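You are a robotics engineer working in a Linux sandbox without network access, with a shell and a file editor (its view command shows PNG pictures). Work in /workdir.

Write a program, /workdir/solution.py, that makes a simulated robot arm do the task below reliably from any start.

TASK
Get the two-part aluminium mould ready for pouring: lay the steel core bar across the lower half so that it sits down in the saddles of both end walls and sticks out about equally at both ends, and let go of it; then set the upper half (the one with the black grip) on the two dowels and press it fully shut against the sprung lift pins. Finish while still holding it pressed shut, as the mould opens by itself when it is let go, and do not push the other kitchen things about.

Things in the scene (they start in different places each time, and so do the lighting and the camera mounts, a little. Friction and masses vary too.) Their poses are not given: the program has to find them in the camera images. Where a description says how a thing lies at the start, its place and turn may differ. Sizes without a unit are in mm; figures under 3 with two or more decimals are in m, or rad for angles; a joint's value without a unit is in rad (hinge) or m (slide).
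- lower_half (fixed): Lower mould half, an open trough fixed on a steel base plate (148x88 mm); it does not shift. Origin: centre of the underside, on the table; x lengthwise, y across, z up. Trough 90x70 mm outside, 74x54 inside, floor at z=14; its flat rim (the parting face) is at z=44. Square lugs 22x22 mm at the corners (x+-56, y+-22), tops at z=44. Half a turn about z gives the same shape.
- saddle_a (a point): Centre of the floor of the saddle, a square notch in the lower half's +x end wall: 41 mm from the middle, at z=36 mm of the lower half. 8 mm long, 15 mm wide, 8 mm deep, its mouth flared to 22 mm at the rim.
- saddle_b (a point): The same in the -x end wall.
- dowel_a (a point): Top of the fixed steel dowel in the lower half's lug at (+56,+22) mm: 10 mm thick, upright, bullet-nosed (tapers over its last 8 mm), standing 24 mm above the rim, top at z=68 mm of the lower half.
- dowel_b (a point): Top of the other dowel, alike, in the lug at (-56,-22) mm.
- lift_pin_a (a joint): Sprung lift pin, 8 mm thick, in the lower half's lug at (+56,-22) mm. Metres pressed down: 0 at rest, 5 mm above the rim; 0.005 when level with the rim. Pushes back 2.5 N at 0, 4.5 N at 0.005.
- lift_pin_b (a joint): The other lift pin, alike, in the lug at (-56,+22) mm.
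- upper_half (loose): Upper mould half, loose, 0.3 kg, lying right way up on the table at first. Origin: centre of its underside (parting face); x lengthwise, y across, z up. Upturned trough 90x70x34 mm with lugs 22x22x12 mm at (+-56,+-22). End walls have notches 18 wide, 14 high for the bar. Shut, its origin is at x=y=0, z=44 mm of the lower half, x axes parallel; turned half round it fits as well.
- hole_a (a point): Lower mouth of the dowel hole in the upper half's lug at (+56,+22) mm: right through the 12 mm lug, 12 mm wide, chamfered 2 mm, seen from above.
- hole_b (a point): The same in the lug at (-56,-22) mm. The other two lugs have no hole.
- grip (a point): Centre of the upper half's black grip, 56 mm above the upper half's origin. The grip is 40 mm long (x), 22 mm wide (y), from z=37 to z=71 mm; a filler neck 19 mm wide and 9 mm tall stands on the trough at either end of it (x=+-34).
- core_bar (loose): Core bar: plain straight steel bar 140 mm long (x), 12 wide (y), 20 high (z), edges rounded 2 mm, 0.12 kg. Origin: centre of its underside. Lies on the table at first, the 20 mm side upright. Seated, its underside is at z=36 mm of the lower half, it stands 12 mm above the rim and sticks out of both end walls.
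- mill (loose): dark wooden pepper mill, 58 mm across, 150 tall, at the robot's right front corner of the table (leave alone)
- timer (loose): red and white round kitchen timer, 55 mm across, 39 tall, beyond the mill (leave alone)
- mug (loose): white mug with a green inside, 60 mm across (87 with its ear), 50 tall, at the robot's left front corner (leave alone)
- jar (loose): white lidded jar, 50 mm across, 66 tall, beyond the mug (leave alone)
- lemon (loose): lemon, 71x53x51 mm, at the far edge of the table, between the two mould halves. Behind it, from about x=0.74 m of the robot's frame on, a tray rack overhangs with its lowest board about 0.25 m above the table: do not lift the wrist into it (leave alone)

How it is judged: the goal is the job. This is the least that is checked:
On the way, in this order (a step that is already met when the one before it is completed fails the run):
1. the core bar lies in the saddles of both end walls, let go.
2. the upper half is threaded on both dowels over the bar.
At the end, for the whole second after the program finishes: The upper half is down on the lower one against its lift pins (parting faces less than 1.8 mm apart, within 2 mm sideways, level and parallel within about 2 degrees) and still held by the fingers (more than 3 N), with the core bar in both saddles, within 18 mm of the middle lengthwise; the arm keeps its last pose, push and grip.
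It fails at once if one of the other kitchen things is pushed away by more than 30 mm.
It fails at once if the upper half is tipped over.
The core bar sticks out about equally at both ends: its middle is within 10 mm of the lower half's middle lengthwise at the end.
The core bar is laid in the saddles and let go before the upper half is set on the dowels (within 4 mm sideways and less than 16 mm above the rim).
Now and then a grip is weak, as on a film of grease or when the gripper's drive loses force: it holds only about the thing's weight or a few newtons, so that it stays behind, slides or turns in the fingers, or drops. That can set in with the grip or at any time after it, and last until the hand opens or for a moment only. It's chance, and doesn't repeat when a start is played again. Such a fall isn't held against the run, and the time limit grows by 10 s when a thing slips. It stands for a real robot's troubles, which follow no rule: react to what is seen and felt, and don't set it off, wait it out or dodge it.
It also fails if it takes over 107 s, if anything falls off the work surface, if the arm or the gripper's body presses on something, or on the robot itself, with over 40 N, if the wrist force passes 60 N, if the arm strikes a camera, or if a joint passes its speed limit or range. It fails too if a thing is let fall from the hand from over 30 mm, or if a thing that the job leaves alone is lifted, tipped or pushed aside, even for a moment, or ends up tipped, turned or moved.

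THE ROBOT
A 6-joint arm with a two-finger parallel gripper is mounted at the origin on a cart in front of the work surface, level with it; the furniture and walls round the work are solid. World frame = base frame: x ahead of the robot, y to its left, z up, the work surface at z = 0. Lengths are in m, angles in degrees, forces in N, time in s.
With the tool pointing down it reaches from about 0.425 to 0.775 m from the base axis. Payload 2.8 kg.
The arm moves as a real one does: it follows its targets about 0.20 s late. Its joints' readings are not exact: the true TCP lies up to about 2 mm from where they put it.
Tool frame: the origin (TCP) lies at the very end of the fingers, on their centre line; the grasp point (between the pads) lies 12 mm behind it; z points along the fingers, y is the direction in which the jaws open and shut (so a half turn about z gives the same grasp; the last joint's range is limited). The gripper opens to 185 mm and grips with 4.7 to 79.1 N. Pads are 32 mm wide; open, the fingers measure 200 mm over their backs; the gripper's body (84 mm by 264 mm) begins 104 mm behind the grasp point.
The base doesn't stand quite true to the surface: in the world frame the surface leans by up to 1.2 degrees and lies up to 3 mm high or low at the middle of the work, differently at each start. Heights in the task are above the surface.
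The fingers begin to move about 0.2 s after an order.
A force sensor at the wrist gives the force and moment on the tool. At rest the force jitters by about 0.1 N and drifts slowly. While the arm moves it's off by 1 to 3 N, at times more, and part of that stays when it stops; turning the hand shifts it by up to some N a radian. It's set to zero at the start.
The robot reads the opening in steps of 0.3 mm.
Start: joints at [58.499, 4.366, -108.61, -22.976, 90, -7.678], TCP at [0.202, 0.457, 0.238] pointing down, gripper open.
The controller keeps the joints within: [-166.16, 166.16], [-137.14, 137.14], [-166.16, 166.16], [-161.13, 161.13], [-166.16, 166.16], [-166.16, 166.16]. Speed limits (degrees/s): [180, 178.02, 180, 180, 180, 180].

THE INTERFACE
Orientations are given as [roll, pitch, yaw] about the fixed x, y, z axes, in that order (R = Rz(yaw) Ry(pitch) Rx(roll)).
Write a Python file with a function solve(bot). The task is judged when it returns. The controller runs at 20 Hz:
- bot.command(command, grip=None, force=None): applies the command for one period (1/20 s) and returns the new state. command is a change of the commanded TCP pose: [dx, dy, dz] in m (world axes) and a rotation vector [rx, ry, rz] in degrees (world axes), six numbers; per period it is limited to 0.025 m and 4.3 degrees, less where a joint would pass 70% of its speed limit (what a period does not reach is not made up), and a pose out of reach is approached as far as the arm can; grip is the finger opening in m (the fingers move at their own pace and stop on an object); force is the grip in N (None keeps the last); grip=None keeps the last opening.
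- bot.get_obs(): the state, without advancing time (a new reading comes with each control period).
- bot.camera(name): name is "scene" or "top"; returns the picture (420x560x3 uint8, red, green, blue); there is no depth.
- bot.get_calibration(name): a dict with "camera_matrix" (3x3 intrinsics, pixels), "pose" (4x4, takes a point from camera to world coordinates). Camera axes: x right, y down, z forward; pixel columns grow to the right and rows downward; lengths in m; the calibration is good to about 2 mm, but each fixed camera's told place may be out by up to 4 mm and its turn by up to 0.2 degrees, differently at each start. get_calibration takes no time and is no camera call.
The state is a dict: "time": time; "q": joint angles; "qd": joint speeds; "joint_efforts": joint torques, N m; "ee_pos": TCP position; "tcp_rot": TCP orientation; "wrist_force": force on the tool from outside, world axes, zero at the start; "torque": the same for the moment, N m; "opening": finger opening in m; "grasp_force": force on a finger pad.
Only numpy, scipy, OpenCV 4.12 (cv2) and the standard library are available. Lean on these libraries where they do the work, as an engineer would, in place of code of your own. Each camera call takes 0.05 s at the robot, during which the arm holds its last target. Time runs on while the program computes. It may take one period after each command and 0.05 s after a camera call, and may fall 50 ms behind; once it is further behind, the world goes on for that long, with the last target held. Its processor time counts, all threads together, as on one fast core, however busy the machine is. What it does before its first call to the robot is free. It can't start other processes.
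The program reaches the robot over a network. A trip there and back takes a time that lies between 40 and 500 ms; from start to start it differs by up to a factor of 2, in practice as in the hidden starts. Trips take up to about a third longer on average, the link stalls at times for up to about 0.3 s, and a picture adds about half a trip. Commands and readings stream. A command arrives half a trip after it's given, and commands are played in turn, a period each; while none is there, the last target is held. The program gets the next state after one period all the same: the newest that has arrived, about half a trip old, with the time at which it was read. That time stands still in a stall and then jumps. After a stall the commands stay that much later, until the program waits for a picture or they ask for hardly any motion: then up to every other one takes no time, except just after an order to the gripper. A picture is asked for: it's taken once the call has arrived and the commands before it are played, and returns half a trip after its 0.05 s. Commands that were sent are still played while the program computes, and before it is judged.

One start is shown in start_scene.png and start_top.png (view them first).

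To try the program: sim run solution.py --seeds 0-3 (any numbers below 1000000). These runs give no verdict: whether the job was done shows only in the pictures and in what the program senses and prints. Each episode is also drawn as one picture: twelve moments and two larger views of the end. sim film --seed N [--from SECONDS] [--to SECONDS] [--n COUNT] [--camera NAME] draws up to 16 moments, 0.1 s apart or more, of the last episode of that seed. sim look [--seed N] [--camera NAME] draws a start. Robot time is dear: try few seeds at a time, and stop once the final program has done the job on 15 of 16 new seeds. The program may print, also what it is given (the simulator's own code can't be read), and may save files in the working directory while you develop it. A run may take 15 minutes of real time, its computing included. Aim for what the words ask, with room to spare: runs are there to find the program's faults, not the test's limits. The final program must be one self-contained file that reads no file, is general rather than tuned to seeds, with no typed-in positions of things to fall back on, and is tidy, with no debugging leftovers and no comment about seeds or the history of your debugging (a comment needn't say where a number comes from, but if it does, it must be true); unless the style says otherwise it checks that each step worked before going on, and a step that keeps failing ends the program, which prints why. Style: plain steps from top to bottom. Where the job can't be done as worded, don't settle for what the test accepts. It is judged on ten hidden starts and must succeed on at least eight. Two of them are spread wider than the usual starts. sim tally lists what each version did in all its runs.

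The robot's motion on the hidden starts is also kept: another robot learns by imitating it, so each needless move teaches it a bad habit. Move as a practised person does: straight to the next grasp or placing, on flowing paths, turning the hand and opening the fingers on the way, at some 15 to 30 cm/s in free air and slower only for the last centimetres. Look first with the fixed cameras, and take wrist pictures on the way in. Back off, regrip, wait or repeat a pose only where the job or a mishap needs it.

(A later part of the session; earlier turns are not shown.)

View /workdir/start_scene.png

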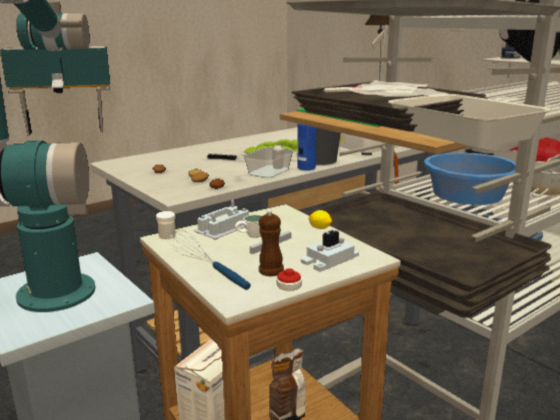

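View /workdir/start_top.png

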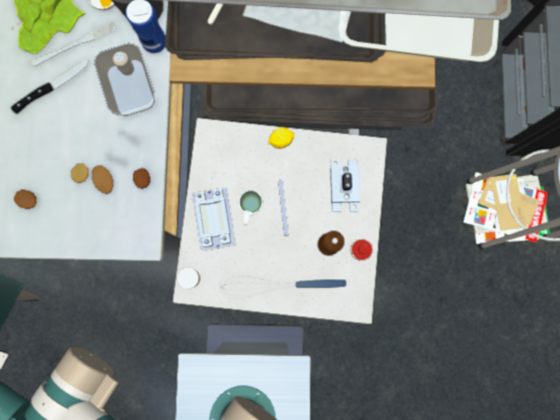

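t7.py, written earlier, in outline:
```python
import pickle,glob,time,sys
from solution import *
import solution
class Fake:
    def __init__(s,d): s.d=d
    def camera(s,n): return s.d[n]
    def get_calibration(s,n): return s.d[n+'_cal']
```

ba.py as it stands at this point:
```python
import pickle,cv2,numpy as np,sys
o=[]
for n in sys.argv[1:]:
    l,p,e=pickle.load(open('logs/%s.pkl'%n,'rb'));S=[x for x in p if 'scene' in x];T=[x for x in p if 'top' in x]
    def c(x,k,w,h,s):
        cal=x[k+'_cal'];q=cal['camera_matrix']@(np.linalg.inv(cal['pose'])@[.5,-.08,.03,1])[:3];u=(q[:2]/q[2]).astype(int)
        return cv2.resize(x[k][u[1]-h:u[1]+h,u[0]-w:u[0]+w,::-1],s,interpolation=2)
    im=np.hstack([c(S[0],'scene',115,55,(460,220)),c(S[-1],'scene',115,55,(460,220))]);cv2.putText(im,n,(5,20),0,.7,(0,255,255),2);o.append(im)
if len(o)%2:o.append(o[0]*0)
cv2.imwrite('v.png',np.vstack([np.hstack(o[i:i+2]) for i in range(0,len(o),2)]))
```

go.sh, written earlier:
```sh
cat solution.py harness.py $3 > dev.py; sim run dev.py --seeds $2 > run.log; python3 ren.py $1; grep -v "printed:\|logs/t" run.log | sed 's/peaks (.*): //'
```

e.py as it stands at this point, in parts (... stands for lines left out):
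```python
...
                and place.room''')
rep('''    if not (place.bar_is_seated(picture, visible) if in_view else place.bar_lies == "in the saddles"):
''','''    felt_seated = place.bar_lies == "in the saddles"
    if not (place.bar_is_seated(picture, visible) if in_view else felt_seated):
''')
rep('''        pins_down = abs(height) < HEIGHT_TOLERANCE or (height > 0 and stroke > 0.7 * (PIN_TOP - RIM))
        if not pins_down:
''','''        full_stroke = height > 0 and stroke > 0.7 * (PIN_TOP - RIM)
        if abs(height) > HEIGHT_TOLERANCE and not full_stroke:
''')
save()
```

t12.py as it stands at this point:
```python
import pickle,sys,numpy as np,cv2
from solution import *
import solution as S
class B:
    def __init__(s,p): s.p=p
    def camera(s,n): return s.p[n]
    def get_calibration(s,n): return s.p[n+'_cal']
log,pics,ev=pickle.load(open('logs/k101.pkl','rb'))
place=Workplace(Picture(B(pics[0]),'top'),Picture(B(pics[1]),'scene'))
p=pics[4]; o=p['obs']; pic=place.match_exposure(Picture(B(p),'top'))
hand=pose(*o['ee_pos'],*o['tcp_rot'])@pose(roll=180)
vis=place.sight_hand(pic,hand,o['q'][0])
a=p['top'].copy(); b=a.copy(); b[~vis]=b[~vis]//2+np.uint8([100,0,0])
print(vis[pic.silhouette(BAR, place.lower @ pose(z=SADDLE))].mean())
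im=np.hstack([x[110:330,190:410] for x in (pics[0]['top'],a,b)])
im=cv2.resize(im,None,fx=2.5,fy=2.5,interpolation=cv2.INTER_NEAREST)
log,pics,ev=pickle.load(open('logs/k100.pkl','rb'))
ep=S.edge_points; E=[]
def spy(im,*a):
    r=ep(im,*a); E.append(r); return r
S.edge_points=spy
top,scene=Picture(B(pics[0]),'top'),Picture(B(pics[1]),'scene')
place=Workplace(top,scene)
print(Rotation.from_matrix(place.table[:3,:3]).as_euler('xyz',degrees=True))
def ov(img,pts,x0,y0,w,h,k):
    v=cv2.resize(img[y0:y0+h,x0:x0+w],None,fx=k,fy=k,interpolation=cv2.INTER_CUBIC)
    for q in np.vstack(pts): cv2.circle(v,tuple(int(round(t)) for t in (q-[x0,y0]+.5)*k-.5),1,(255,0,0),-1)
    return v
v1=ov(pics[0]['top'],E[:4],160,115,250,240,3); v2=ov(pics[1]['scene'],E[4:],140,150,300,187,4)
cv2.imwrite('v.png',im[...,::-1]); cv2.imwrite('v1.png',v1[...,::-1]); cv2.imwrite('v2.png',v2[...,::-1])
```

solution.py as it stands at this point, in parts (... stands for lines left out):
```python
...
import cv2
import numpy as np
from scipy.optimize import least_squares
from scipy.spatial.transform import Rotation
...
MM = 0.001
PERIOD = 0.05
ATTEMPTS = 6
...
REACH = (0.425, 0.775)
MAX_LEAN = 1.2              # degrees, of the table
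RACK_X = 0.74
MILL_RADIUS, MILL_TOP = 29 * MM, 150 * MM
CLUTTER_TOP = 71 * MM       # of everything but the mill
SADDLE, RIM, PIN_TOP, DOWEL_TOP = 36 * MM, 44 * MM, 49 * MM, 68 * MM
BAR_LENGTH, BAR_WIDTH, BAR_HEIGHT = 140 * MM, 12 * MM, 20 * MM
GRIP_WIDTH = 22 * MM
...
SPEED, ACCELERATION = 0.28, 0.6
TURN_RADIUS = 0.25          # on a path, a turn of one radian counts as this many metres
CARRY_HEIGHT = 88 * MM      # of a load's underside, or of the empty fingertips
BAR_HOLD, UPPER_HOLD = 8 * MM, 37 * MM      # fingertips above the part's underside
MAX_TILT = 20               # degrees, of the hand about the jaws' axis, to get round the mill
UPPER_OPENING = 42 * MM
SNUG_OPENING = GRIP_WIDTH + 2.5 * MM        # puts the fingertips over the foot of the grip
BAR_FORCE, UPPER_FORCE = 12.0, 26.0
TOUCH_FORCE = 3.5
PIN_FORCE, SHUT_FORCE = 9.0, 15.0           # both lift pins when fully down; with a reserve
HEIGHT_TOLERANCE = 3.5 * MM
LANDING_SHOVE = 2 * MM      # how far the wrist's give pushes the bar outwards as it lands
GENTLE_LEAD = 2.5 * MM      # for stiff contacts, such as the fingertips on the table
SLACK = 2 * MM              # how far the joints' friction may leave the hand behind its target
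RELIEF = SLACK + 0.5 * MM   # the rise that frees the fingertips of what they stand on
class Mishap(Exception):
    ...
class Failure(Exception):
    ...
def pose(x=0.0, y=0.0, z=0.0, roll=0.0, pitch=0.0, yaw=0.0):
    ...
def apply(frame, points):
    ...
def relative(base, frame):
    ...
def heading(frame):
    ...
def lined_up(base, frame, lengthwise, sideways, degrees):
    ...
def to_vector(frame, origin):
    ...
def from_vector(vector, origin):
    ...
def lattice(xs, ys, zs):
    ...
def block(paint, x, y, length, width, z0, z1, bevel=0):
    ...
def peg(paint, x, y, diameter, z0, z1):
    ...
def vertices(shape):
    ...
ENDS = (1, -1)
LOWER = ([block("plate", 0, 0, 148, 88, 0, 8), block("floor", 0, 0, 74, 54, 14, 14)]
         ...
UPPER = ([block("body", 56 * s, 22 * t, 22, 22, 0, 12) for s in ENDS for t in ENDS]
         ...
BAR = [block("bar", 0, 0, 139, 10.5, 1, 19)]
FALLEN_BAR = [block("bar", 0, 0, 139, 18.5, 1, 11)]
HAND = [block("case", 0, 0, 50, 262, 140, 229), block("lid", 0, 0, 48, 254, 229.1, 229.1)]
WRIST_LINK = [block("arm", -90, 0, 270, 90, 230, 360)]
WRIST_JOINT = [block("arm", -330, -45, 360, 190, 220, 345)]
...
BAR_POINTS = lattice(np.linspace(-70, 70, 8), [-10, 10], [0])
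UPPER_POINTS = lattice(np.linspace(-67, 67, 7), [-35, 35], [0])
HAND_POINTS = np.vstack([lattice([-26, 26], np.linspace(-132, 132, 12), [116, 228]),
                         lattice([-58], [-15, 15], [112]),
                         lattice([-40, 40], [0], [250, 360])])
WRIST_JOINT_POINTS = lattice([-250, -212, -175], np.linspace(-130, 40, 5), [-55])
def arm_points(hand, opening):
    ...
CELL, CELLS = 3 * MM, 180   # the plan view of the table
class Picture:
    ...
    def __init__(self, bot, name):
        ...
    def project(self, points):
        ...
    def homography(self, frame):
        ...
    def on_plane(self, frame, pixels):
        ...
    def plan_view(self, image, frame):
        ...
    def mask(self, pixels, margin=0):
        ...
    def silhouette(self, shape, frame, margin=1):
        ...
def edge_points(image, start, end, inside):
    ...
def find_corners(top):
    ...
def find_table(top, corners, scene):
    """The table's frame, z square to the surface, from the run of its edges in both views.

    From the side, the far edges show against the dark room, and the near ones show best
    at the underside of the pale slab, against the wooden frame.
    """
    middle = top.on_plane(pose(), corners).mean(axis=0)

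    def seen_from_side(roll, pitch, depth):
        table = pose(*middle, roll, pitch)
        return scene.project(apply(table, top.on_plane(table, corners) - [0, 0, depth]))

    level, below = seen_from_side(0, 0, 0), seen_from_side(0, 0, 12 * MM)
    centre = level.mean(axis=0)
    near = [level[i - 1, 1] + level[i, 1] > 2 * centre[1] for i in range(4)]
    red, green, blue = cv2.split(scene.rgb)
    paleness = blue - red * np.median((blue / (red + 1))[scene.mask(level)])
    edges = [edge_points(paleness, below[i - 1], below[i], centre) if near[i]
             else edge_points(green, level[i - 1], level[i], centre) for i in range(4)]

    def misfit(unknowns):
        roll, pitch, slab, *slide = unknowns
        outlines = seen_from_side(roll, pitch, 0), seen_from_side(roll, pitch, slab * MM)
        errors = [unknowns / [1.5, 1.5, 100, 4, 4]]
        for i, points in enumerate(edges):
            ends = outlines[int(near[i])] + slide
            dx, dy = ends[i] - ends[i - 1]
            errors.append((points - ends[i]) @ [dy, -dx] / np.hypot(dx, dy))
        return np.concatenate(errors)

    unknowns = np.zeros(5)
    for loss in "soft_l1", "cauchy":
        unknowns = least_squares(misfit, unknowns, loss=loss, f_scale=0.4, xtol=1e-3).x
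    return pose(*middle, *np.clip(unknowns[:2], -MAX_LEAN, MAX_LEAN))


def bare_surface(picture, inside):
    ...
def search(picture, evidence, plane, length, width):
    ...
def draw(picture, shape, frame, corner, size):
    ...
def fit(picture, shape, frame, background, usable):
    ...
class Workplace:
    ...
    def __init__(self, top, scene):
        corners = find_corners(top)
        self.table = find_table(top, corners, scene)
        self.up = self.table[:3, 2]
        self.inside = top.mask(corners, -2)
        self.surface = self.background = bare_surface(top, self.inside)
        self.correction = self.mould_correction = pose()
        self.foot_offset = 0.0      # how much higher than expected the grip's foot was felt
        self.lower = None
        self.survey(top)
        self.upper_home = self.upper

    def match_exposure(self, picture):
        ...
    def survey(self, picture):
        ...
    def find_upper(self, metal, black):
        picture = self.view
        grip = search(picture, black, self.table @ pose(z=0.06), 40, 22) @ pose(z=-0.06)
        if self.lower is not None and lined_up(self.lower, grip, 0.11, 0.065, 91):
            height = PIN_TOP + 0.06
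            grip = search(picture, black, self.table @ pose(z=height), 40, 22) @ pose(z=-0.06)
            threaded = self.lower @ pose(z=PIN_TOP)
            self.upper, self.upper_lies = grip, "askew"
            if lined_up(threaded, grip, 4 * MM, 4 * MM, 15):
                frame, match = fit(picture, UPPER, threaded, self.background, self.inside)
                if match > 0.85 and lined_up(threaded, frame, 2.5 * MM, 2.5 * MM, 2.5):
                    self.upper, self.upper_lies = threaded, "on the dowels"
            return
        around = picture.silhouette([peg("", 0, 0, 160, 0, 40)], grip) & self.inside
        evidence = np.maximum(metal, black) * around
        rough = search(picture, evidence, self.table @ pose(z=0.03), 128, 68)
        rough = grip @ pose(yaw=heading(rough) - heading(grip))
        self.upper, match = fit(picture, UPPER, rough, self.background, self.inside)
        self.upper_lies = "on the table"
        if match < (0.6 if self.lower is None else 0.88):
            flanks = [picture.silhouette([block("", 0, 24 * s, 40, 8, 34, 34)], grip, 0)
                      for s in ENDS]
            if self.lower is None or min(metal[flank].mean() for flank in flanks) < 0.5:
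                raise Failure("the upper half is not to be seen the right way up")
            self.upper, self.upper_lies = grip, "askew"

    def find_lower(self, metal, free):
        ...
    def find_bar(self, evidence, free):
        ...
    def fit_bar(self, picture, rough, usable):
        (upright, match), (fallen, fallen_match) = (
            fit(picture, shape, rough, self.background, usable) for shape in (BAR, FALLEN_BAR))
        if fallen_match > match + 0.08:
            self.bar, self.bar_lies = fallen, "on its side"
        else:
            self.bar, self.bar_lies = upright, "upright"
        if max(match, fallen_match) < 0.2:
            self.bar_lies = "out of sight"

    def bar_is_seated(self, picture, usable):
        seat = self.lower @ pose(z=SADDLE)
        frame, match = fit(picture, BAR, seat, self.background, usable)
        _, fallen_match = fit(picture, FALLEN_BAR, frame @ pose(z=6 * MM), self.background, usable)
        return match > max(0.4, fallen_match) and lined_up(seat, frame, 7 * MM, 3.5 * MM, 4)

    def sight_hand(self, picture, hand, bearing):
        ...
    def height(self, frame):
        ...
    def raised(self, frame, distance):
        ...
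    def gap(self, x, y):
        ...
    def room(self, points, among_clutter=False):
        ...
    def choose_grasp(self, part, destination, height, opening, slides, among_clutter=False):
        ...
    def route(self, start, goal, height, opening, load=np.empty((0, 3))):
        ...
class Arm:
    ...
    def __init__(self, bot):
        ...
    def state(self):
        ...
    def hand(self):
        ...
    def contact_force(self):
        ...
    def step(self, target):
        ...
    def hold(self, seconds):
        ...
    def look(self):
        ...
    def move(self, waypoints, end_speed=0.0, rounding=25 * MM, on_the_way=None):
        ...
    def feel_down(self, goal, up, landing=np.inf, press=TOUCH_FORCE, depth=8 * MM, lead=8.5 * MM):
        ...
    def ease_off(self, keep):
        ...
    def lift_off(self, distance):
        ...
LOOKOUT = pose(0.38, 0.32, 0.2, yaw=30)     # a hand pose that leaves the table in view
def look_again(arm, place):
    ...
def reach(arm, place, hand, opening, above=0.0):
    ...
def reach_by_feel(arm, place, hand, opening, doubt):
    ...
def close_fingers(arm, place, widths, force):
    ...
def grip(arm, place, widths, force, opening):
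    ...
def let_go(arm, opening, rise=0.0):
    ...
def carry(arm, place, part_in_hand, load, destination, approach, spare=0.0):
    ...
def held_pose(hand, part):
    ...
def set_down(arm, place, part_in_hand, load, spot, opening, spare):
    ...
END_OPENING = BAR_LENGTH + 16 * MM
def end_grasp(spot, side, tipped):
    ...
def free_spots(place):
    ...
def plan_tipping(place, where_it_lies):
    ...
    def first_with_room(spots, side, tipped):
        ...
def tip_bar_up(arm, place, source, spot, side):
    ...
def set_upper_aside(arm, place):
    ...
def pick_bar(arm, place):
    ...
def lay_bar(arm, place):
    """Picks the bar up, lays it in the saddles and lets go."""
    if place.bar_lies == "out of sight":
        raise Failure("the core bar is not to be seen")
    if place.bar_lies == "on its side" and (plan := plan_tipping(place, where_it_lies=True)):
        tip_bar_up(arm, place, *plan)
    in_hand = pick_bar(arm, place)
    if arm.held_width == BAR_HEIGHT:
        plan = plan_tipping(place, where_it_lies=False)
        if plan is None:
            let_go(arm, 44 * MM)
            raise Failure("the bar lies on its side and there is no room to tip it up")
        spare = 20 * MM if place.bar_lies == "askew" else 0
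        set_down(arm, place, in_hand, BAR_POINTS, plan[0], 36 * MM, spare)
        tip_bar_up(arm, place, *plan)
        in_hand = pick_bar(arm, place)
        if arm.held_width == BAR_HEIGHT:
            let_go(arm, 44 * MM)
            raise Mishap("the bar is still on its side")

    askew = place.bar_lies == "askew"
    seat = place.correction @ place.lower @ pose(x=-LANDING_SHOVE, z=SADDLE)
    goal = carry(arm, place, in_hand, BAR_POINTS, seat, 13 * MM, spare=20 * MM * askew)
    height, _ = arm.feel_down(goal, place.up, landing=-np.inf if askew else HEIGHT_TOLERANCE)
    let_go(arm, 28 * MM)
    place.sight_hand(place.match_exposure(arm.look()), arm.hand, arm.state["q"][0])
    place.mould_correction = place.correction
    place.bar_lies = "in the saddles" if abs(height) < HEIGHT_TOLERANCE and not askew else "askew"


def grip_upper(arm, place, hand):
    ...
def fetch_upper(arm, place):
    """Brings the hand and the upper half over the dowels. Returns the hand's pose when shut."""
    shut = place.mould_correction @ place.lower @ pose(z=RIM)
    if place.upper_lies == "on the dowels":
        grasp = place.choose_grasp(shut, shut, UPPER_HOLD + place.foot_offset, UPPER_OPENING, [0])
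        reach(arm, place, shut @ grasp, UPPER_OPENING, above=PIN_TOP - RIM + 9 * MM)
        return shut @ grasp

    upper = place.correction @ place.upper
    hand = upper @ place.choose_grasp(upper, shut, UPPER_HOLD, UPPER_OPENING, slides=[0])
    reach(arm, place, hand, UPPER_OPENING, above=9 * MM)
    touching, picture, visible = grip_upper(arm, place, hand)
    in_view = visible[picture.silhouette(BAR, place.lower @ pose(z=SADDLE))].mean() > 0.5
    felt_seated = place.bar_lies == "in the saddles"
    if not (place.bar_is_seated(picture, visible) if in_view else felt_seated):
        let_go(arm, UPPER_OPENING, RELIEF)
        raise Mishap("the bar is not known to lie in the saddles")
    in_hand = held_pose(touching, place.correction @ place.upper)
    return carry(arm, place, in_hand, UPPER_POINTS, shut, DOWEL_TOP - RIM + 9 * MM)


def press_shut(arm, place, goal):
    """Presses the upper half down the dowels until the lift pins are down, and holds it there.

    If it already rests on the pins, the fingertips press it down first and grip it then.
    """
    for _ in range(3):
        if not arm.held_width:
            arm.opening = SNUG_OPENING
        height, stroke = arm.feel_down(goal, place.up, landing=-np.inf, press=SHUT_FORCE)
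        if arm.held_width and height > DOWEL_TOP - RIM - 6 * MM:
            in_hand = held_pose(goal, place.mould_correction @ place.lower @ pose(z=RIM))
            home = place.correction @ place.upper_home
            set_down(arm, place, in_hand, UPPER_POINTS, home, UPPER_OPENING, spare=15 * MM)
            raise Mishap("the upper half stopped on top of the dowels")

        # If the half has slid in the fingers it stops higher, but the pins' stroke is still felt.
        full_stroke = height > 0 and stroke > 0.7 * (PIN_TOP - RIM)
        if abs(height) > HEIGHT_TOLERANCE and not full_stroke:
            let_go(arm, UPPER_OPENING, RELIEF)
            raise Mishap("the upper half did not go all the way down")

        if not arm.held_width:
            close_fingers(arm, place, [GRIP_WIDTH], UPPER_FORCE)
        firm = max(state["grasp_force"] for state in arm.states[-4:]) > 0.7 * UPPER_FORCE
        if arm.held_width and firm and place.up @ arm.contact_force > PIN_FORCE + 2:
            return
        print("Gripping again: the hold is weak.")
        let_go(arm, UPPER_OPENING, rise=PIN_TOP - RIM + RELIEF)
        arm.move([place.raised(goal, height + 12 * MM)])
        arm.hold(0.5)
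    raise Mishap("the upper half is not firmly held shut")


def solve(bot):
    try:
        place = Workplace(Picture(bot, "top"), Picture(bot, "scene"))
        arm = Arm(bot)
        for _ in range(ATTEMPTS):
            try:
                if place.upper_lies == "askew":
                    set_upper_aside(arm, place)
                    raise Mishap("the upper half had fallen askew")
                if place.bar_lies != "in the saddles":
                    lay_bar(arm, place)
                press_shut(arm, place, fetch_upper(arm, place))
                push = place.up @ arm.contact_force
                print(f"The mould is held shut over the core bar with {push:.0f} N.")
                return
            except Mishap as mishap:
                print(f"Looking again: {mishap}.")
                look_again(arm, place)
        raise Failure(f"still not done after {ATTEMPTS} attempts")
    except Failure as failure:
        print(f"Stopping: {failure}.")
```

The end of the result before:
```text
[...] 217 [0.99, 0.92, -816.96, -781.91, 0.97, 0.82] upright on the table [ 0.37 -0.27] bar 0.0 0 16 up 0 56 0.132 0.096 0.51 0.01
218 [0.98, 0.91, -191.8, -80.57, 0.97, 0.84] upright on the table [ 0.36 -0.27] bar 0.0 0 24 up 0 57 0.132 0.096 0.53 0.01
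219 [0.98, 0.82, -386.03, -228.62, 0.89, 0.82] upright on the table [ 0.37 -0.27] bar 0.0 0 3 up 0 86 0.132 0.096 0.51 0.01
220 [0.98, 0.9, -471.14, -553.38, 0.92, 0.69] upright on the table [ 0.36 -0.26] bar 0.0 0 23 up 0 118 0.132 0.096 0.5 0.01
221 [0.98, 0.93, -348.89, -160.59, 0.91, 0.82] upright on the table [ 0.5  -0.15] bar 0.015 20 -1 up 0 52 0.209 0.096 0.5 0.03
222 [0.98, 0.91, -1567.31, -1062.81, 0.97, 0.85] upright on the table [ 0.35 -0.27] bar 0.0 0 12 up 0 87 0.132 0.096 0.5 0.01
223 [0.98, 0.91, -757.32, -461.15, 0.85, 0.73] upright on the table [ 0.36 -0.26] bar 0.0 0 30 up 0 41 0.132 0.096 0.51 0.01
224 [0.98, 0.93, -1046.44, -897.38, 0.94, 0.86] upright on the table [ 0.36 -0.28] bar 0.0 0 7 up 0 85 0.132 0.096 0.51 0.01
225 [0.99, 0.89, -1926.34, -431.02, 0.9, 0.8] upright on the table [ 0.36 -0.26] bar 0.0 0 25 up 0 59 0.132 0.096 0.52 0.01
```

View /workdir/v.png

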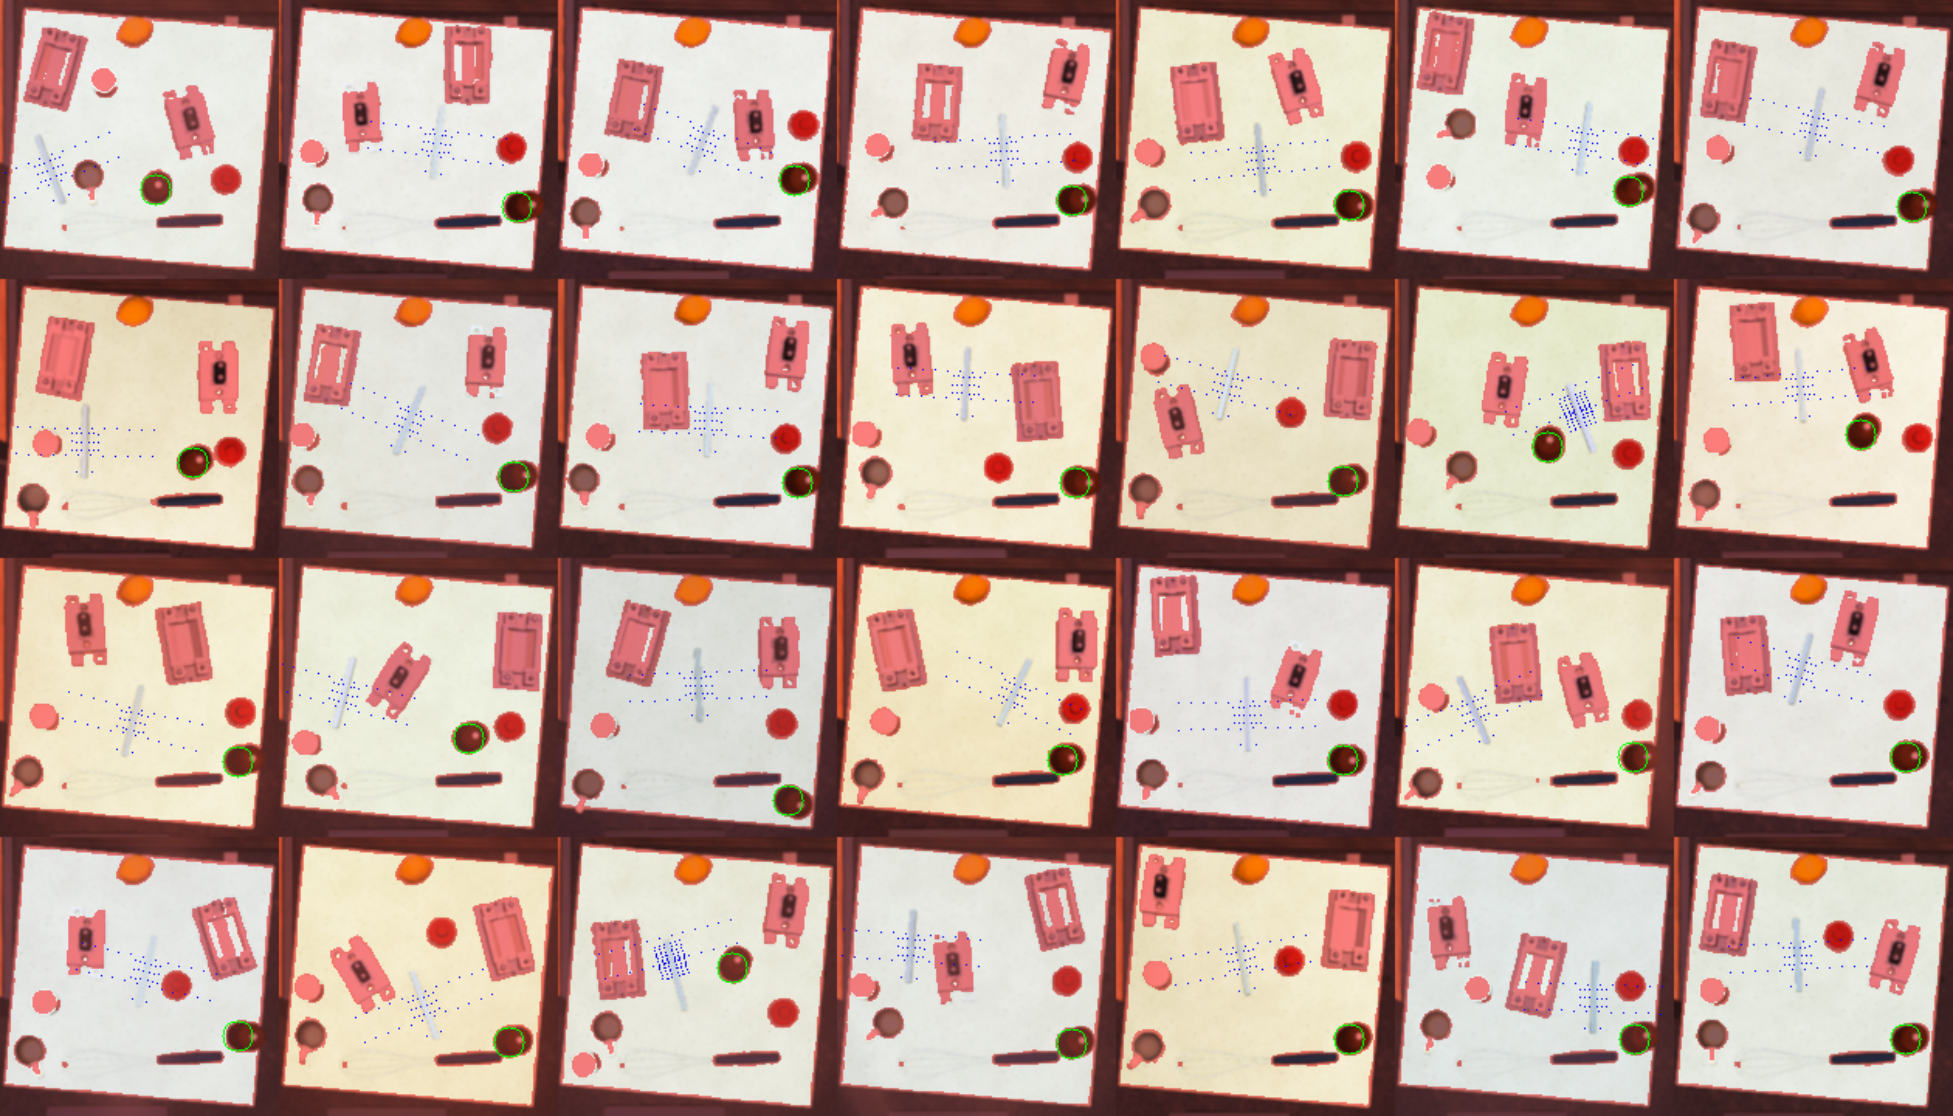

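```bash
cd /workdir && cat > t14.py <<'EOF'
import pickle,glob,sys
from solution import *
import solution as S
from t7 import Fake
ep=S.edge_points; E=[]
def spy(im,*a):
    r=ep(im,*a); E.append((r,a)); return r
S.edge_points=spy
ls=S.least_squares; R=[]
def spy2(*a,**k):
    r=ls(*a,**k); R.append(r); return r
S.least_squares=spy2
rows=[]
for f in sorted(glob.glob('data/s*.pkl')):
    b=Fake(pickle.load(open(f,'rb'))); E.clear()
    top,scene=Picture(b,'top'),Picture(b,'scene')
    T=find_table(top,find_corners(top),scene); r=R[-1]
    J=r.jac; cov=np.linalg.inv(J.T@J)
    print(f[6:9],r.x,(np.abs(r.fun[5:]).reshape(-1,60)<.5).sum(1))
    if f[6:9] in sys.argv[1:]:
        st=[]
        for pts,(a,e,ins) in E[4:8]:
            n=np.array([e[1]-a[1],a[0]-e[0]]);n/=np.linalg.norm(n);n*=np.sign(n@(a-ins))
            g=(a+np.linspace(.04,.96,240)[None,:,None]*(e-a)+np.arange(-12,12,.2)[:,None,None]*n).astype(np.float32)
            im=cv2.resize(cv2.remap(scene.rgb,g,None,cv2.INTER_LINEAR),(480,120))
            for i,p in enumerate(pts): cv2.circle(im,(int(i*479/59),int(((p-a)@n+12)*5)),1,(255,0,0),-1)
            st.append(im)
        rows.append(np.hstack(st))
cv2.imwrite('v.png',np.vstack(rows)[...,::-1])
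EOF
OMP_NUM_THREADS=1 python3 t14.py 100 101 200 205 214 021 008 211
```

View /workdir/v.png

```text
000 [ 0.76  0.27 15.28 -0.49 -1.48] [60 35 49 60]
001 [ 0.09  0.92 16.36  2.66 -0.  ] [58 26 38 60]
002 [ 1.04 -0.3  15.63 -2.47  0.2 ] [60 21 41 60]
003 [ 0.37 -1.32 14.21 -1.22  1.5 ] [59 39 24 60]
004 [-0.3   0.71 16.    0.74 -0.  ] [41 27 45 58]
005 [ 0.93 -0.05 15.81 -0.81  0.95] [53 32 37 53]
006 [ 0.08  0.91 14.09 -1.31 -2.94] [60 38 49 60]
007 [ 1.12 -0.43 14.15  0.64 -0.19] [59 28 49 60]
008 [-0.14  0.37 14.32  1.53  0.23] [33 16 48 53]
009 [-0.26  0.65 15.62 -2.85 -0.19] [60 32 50 60]
010 [ 0.43  0.87 15.38  0.66 -1.9 ] [60 33 45 60]
011 [-0.25 -0.43 15.97  0.33  1.86] [58 17 49 60]
012 [-0.54 -0.89 15.98  0.87  1.51] [58 30 49 60]
013 [ 0.36  0.57 16.77 -1.82  0.15] [60 29 37 60]
014 [-0.32 -0.54 15.21  0.3  -0.51] [59 41 49 60]
015 [ 1.18 -0.29 16.7   0.51  2.24] [59 39 48 60]
016 [-0.24  0.31 11.93  0.22 -1.03] [60 31 49 60]
017 [ 0.87 -0.15 15.28  0.68 -0.46] [58 24 46 60]
018 [ 0.28 -0.94 17.09  2.1   0.19] [59 29 31 60]
019 [ 0.71 -0.71 17.39 -1.34  2.35] [59 29 43 60]
020 [-0.69 -0.64 14.5  -0.11 -1.02] [59 22 31 60]
021 [-0.52  1.14 17.   -0.54 -1.89] [60 26 47 60]
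022 [-0.12  0.4  13.3  -1.98  1.86] [56 28 44 57]
023 [-0.63 -0.39 14.56 -0.66 -1.16] [60 23 49 60]
024 [ 0.98 -0.79 15.83  1.31  0.55] [59 38 32 60]
025 [-0.13  0.89 15.92  2.28  1.44] [58 40 47 60]
026 [-0.24  0.04 16.04  0.31  1.6 ] [56 41 28 60]
027 [ 0.75 -0.8  14.76 -1.74 -0.26] [60 27 49 60]
100 [1.08 0.69 2.53 3.83 0.08] [17 37 26 46]
101 [-0.33 -1.23 14.17 -1.8   1.62] [59 34 30 60]
200 [-0.31 -1.01 14.67 -0.75 -1.7 ] [59 21 49 60]
201 [ 0.77 -0.46 15.91  2.9   0.72] [58 41 35 60]
202 [ 0.47  0.02 14.32 -2.17  3.07] [59 24 49 60]
203 [-0.53 -0.29 15.83  3.96  0.15] [58 28 41 60]
204 [ 0.62 -0.04 14.76 -0.63  0.39] [60 21 42 60]
205 [ 0.13 -0.22 15.95 -0.26 -0.99] [60 20 49 60]
206 [ 0.04 -0.85 17.52  0.92  1.59] [56 21 42 60]
207 [-0.1   1.08 14.13  3.02 -0.66] [58 41 32 60]
208 [ 0.53  0.51 14.72  2.01 -1.71] [60 33 49 60]
209 [-0.28  0.9  14.65 -1.33 -1.03] [60 27 47 60]
210 [-0.45  0.19 13.94 -4.61 -1.85] [58 35 45 59]
211 [ 0.6   0.15 14.62 -0.32  1.65] [59 29 40 60]
212 [-0.33 -0.84 15.14 -0.19  0.78] [59 37 46 60]
213 [ 0.13 -0.7  15.79  2.24  1.6 ] [58 39 41 60]
214 [ 0.97 -0.51 13.66  0.79  1.27] [59 23 49 60]
215 [-0.45  1.05 15.8   3.06 -0.99] [59 19 43 60]
216 [-0.52  0.45 16.87  0.98 -1.57] [60 29 43 60]
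217 [-0.62  0.43 16.36 -1.02 -0.39] [60 43 49 60]
218 [-0.49  0.71 14.76  0.39 -0.24] [59 21 43 60]
219 [ 0.76  0.13 15.65  0.36  2.65] [59 36 46 58]
220 [ 1.04 -0.55 16.31  1.37 -0.44] [59 36 47 60]
221 [-0.51  0.05 16.01  4.04 -0.56] [41 18 23 60]
222 [-0.19  0.81 15.29  1.62 -0.63] [59 43 32 60]
223 [ 0.16 -0.7  16.69  3.32  1.95] [58 26 35 60]
224 [ 0.07  0.84 15.96 -1.2  -0.22] [60 25 49 60]
225 [-0.76  0.39 15.76  2.35  1.51] [58 21 49 60]
226 [ 0.08  1.29 15.69 -1.67 -2.47] [60 29 39 60]
[ WARN:0@1.847] global loadsave.cpp:1063 imwrite_ Unsupported depth image for selected encoder is fallbacked to CV_8U.
```

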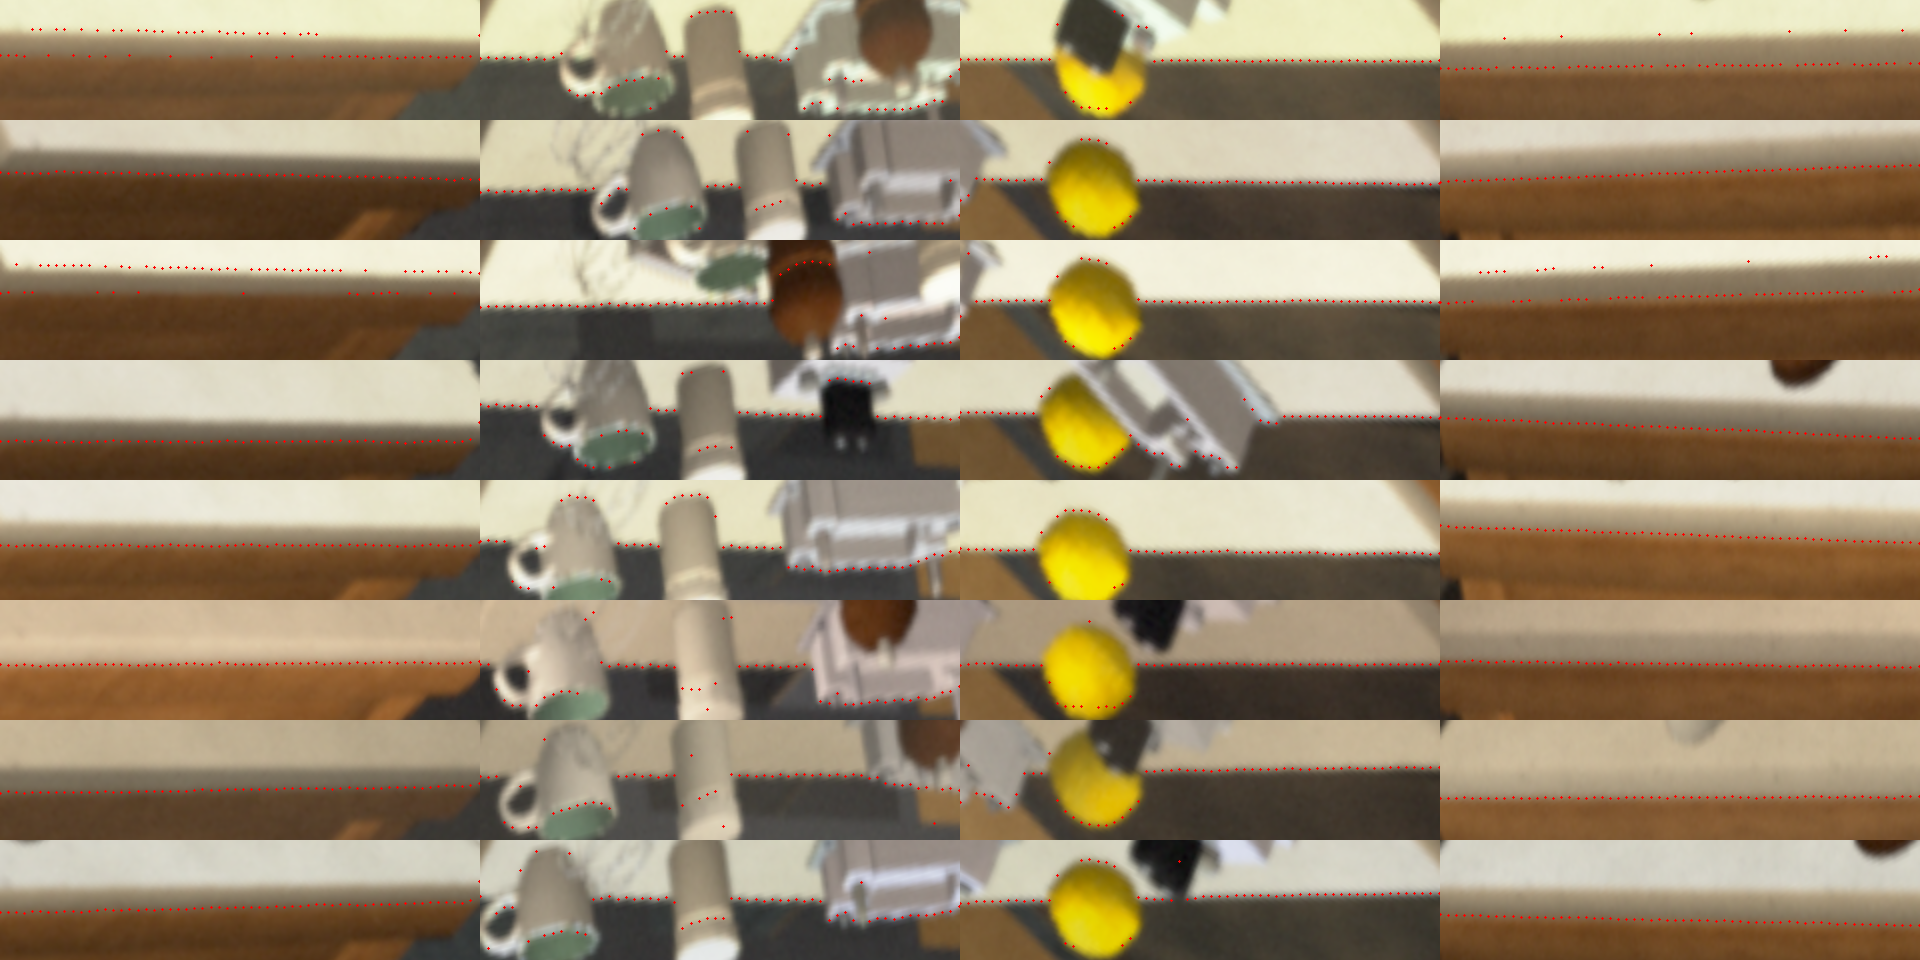

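```bash
cd /workdir && cat > t15.py <<'EOF'
import pickle,glob,sys,re
import numpy as np
src=open('solution.py').read()
old='paleness = blue - red * np.median((blue / (red + 1))[scene.mask(level)])'
V={'old':old,'ratio':'paleness = blue / (red + 1)',
 'soft':'paleness = (blue - red * np.median((blue / (red + 1))[scene.mask(level)])) / (red + 60)',
 'gr':'paleness = (blue + green) / (red + 1)'}
from t7 import Fake
D=[(f[6:9],Fake(pickle.load(open(f,'rb')))) for f in sorted(glob.glob('data/s*.pkl'))]
res={}
for k,v in V.items():
    g={}; exec(src.replace(old,v),g); ls=g['least_squares']; R=[]
    def spy(*a,**kw):
        r=ls(*a,**kw); R.append(r); return r
    g['least_squares']=spy; out=[]
    for n,b in D:
        top,scene=g['Picture'](b,'top'),g['Picture'](b,'scene'); g['find_table'](top,g['find_corners'](top),scene); r=R[-1]
        out.append([*r.x[:3],*(np.abs(r.fun[5:]).reshape(-1,60)<.5).sum(1)[[0,3]]])
    res[k]=np.array(out)
for k in V:
    d=res[k]-res['old']; i=[n for n,_ in D].index('100'); m=np.arange(len(D))!=i
    print(k,'diff mean',d[m,:2].mean(0),'sd',d[m,:2].std(0),'max',np.abs(d[m,:2]).max(0),'slab',res[k][:,2].mean().round(1),res[k][:,2].std().round(2),'min inl',res[k][:,3:].min(0),'s100',res[k][i],'maxtilt',np.sort(np.hypot(*res[k][:,:2].T))[-5:])
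EOF
OMP_NUM_THREADS=1 python3 t15.py
```

```text
old diff mean [0. 0.] sd [0. 0.] max [0. 0.] slab 15.2 2.0 min inl [17. 46.] s100 [ 1.08  0.69  2.53 17.   46.  ] maxtilt [1.26 1.27 1.28 1.3  1.37]
ratio diff mean [-0.    0.01] sd [0.01 0.01] max [0.03 0.03] slab 15.9 1.11 min inl [40. 59.] s100 [-0.07  0.72 14.07 60.   60.  ] maxtilt [1.26 1.27 1.27 1.32 1.38]
soft diff mean [-0.    0.01] sd [0.01 0.01] max [0.02 0.02] slab 15.7 1.11 min inl [40. 60.] s100 [-0.08  0.72 13.8  60.   60.  ] maxtilt [1.25 1.26 1.27 1.31 1.37]
gr diff mean [-0.    0.01] sd [0.01 0.01] max [0.03 0.03] slab 15.8 1.1 min inl [41. 59.] s100 [-0.08  0.74 14.1  60.   60.  ] maxtilt [1.26 1.26 1.27 1.32 1.38]
```

```bash
cd /workdir && cat > e.py <<'EOF'
exec(open('ed.py').read())
rep('paleness = blue - red * np.median((blue / (red + 1))[scene.mask(level)])','paleness = blue / (red + 1)')
rep('''        seat = self.lower @ pose(z=SADDLE)
        frame, match''','''        seat, usable = self.lower @ pose(z=SADDLE), usable & self.inside
        frame, match''')
rep('''    place.bar_lies = "in the saddles" if abs(height) < HEIGHT_TOLERANCE and not askew else "askew"
''','''    place.bar_lies = "as low as the saddles" if height < HEIGHT_TOLERANCE and not askew else "askew"
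''')
between('''    in_view = visible[''','''    in_hand = held_pose(touching''','''    if place.bar_lies != "in the saddles":
        in_view = visible[picture.silhouette(BAR, place.lower @ pose(z=SADDLE))].mean() > 0.5
        if not (place.bar_is_seated(picture, visible) if in_view else place.bar_lies != "askew"):
            let_go(arm, UPPER_OPENING, RELIEF)
            raise Mishap("the bar is not known to lie in the saddles")
        place.bar_lies = "in the saddles"
''')
rep('''        height, stroke = arm.feel_down(goal, place.up, landing=-np.inf, press=SHUT_FORCE)
''','''        height, stroke = arm.feel_down(goal, place.up, -np.inf, press=SHUT_FORCE, depth=12 * MM)
''')
rep('''        full_stroke = height > 0 and stroke > 0.7 * (PIN_TOP - RIM)
        if abs(height) > HEIGHT_TOLERANCE and not full_stroke:
''','''        stopped_short = height > HEIGHT_TOLERANCE and stroke < 0.7 * (PIN_TOP - RIM)
        if stopped_short or place.up @ arm.contact_force < SHUT_FORCE:
''')
save()
EOF
python3 e.py; cat > t16.py <<'EOF'
import pickle,sys,numpy as np,cv2
from solution import *
import solution as S
from t7 import Fake as B
f0=S.fit
def fit(p,shape,fr,*a):
    r=f0(p,shape,fr,*a); print(' fit',len(shape),(relative(fr,r[0])[:2,3]*1000).round(1),round(heading(relative(fr,r[0])),1),round(r[1],2)); return r
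S.fit=fit
log,pics,ev=pickle.load(open('logs/k101.pkl','rb'))
place=Workplace(Picture(B(pics[0]),'top'),Picture(B(pics[1]),'scene'))
p=pics[4]; o=p['obs']; pic=place.match_exposure(Picture(B(p),'top'))
vis=place.sight_hand(pic,pose(*o['ee_pos'],*o['tcp_rot'])@pose(roll=180),o['q'][0]); print(place.bar_is_seated(pic,vis))
log,pics,ev=pickle.load(open('logs/k100.pkl','rb'))
place=Workplace(Picture(B(pics[0]),'top'),Picture(B(pics[1]),'scene'))
place.survey(place.match_exposure(Picture(B(pics[5]),'top'))); print(place.upper_lies,(relative(place.lower,place.upper)[:3,3]*1000),heading(relative(place.lower,place.upper)))
cv2.imwrite('v.png',cv2.resize(pics[5]['top'][110:260,150:330,::-1],None,fx=5,fy=5))
EOF
python3 t16.py
```

View /workdir/v.png

```text
 fit 17 [1.1 1.3] -1.2 0.98
 fit 26 [ 0.6 -0.3] -0.9 0.9
 fit 1 [21.2  2.3] -0.9 -328722.88
 fit 1 [1.6 3.8] 1.2 -550538.48
 fit 1 [-3.2  1. ] 2.4 0.87
 fit 1 [-2.7  1.6] 2.3 0.82
 fit 2 [-0.5  0.8] -0.1 0.99
 fit 1 [2.  0.4] 0.1 0.86
 fit 1 [0.4 2.7] 0.1 0.38
True
 fit 17 [ 3.2 -1.6] 0.0 0.98
 fit 26 [ 0.1 -0.9] -0.7 0.93
 fit 1 [ 8.9 -6.7] 1.2 -1563.22
 fit 1 [14.2 -4.9] 2.0 -637.48
 fit 1 [ 0.2 -0.3] 0.8 0.96
 fit 1 [-0.5 -1.7] 1.0 0.85
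 fit 17 [-0.7 -1.1] 0.1 0.94
on the dowels [ 0.  0. 49.] 0.0
```

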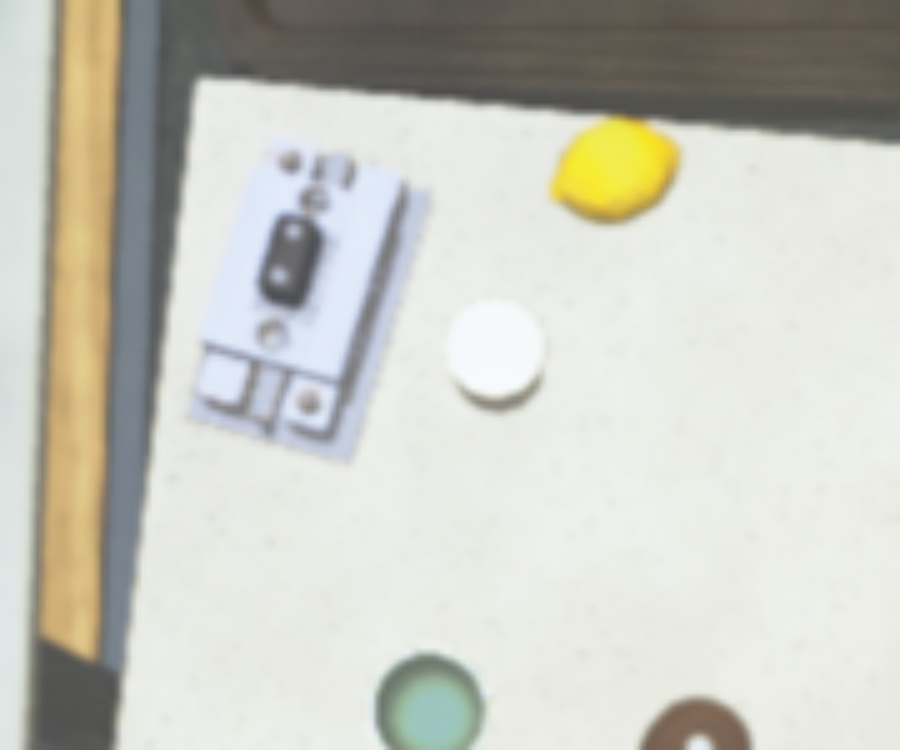

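```bash
cd /workdir && cat > e.py <<'EOF'
exec(open('ed.py').read())
rep('lined_up(threaded, grip, 4 * MM, 4 * MM, 15)','lined_up(threaded, grip, 6 * MM, 6 * MM, 15)')
rep('''        self.lower = None
''','''        self.lower = self.bar_lies = None
''')
rep('''        if fallen_match > match + 0.08:
''','''        untouched = self.bar_lies is None
        if fallen_match > match + 0.08 and not untouched:
''')
save()
EOF
python3 e.py; sh go.sh m 100,101,210,221; python3 ba.py m100 m101 m210 m221
```

View /workdir/v.png

```text
seed 100: ran (29.67 s, 0.99 s of it while the program computed)
  {'wrist_N': 20.07, 'joint_speed': 0.31}
      survey: upper on the table [ 0.514 -0.189] 15 bar upright [0.424 0.079] 21
      hand [-0.9 -5.8] -0.17 m0.99 at [0.42 0.08]
    Looking again: the part slipped out of the fingers.
      fit upper [ 3.2 -1.6] 0.0 m0.98
      fit bar [ 9.1 -6.8] 1.1 m-416.41
      fit bar [-0.8 -1.4] 0.6 m0.96
      fit fallen [-1.2 -2.8] 0.7 m0.86
      survey: upper on the table [ 0.514 -0.189] 15 bar upright [0.423 0.075] 21
      hand [-1.  -5.9] -0.17 m0.99 at [0.42 0.08]
      feel t=13.3..15.3 h=0.0 stroke=0.0 Fend [-1.4  0.1  4.6] maxlat 1.4 off [0.7 0.7] grip 12.0
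      hand [-0.8 -5.5] -0.04 m0.99 at [0.62 0.08]
      feel t=18.3..19.9 h=-0.2 stroke=0.0 Fend [-0.7  1.   4.4] maxlat 1.3 off [ 0.7 -0. ] grip 2.3
      hand [-0.7 -5.2] -0.04 m1.00 at [ 0.52 -0.18]
      fit bar [-0.4  0.8] -0.0 m0.96
      fit fallen [ 0.2 -2.5] -0.2 m0.59
      feel t=23.0..27.3 h=0.0 stroke=4.9 Fend [-1.3 -0.5 18.6] maxlat 2.5 off [0.7 0.7] grip 48.2
    The mould is held shut over the core bar with 19 N.
      end force [-3.9  1.5 16.2] -> [-4.   1.5 16.2] grip 48.2
seed 101: ran (23.49 s, 0.57 s of it while the program computed)
  {'wrist_N': 24.68, 'joint_speed': 0.3}
      survey: upper on the table [0.525 0.021] 4 bar upright [ 0.476 -0.123] -8
      hand [-0.4  0.7] -0.05 m0.99 at [ 0.48 -0.12]
      feel t=7.8..9.7 h=-0.3 stroke=0.0 Fend [-1.2  0.3  3.6] maxlat 1.3 off [0.5 0. ] grip 12.0
      hand [0.2 0.9] -0.03 m1.00 at [ 0.62 -0.18]
      feel t=12.4..14.2 h=-2.6 stroke=0.0 Fend [-1.1 -0.2  5.1] maxlat 1.1 off [0.4 0.3] grip 2.3
      hand [-0.6  0.8] -0.05 m0.99 at [0.53 0.02]
      fit bar [1.9 0.5] 0.1 m0.86
      fit fallen [-0.1  3.1] 0.1 m0.33
      feel t=17.0..21.1 h=0.0 stroke=4.7 Fend [-1.9  0.5 20.2] maxlat 3.8 off [ 1.  -0.3] grip 52.2
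    The mould is held shut over the core bar with 20 N.
      end force [ 1.2  0.2 17.2] -> [ 1.1  0.2 17.3] grip 52.2
seed 210: ran (24.63 s, 0.72 s of it while the program computed)
  {'wrist_N': 19.0, 'joint_speed': 0.3}
      survey: upper on the table [ 0.537 -0.039] -8 bar upright [ 0.483 -0.185] 20
      hand [ 1.  -6.6] 0.12 m0.97 at [ 0.48 -0.18]
      feel t=8.4..10.3 h=0.1 stroke=0.0 Fend [-0.9  0.3  4.3] maxlat 1.0 off [0.7 0.1] grip 12.0
      hand [ 2.4 -6.4] 0.07 m0.98 at [ 0.55 -0.26]
      feel t=13.0..14.6 h=-0.6 stroke=0.0 Fend [-0.8 -0.4  3.9] maxlat 1.1 off [0.5 0.5] grip 2.2
      hand [ 0.5 -6.6] -0.01 m0.99 at [ 0.54 -0.03]
      fit bar [ 0.1 -1.3] 0.0 m0.94
      fit fallen [-0.5  2.4] 0.1 m0.50
      feel t=18.1..22.3 h=0.4 stroke=4.8 Fend [-1.7  3.1 16.6] maxlat 4.3 off [0.9 0.2] grip 42.9
    The mould is held shut over the core bar with 18 N.
      end force [-1.6  0.4 15.7] -> [-1.5  0.5 15.6] grip 42.9
seed 221: ran (22.79 s, 0.51 s of it while the program computed)
  {'wrist_N': 20.36, 'joint_speed': 0.24}
      survey: upper on the table [ 0.607 -0.253] -8 bar upright [ 0.481 -0.042] 15
      hand [-1.9  3.5] -0.28 m0.97 at [ 0.5  -0.04]
      feel t=6.9..8.4 h=-0.1 stroke=0.0 Fend [-0.1 -0.3  3.9] maxlat 2.2 off [0.1 0.1] grip 12.0
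      hand [-1.1  3.3] -0.28 m0.97 at [0.53 0.07]
      feel t=11.4..13.1 h=-2.9 stroke=0.0 Fend [-1.4  1.9  3.2] maxlat 2.4 off [0.1 0. ] grip 1.8
      hand [-2.3  3. ] -0.14 m1.00 at [ 0.61 -0.26]
      fit bar [ 0.1 -0.2] 0.1 m0.90
      fit fallen [-0.1 -2.5] -0.1 m0.67
      feel t=16.9..20.6 h=0.6 stroke=4.9 Fend [-3.1 -0.  21.7] maxlat 4.3 off [1.2 0.2] grip 34.7
    The mould is held shut over the core bar with 23 N.
      end force [-4.8  1.7 19.7] -> [-4.7  1.6 19.7] grip 34.7
seed 100 drawn, picture: /workdir/pics/film_114_100.png
seed 101 drawn, picture: /workdir/pics/film_114_101.png
seed 210 drawn, picture: /workdir/pics/film_114_210.png
seed 221 drawn, picture: /workdir/pics/film_114_221.png
4 run
```

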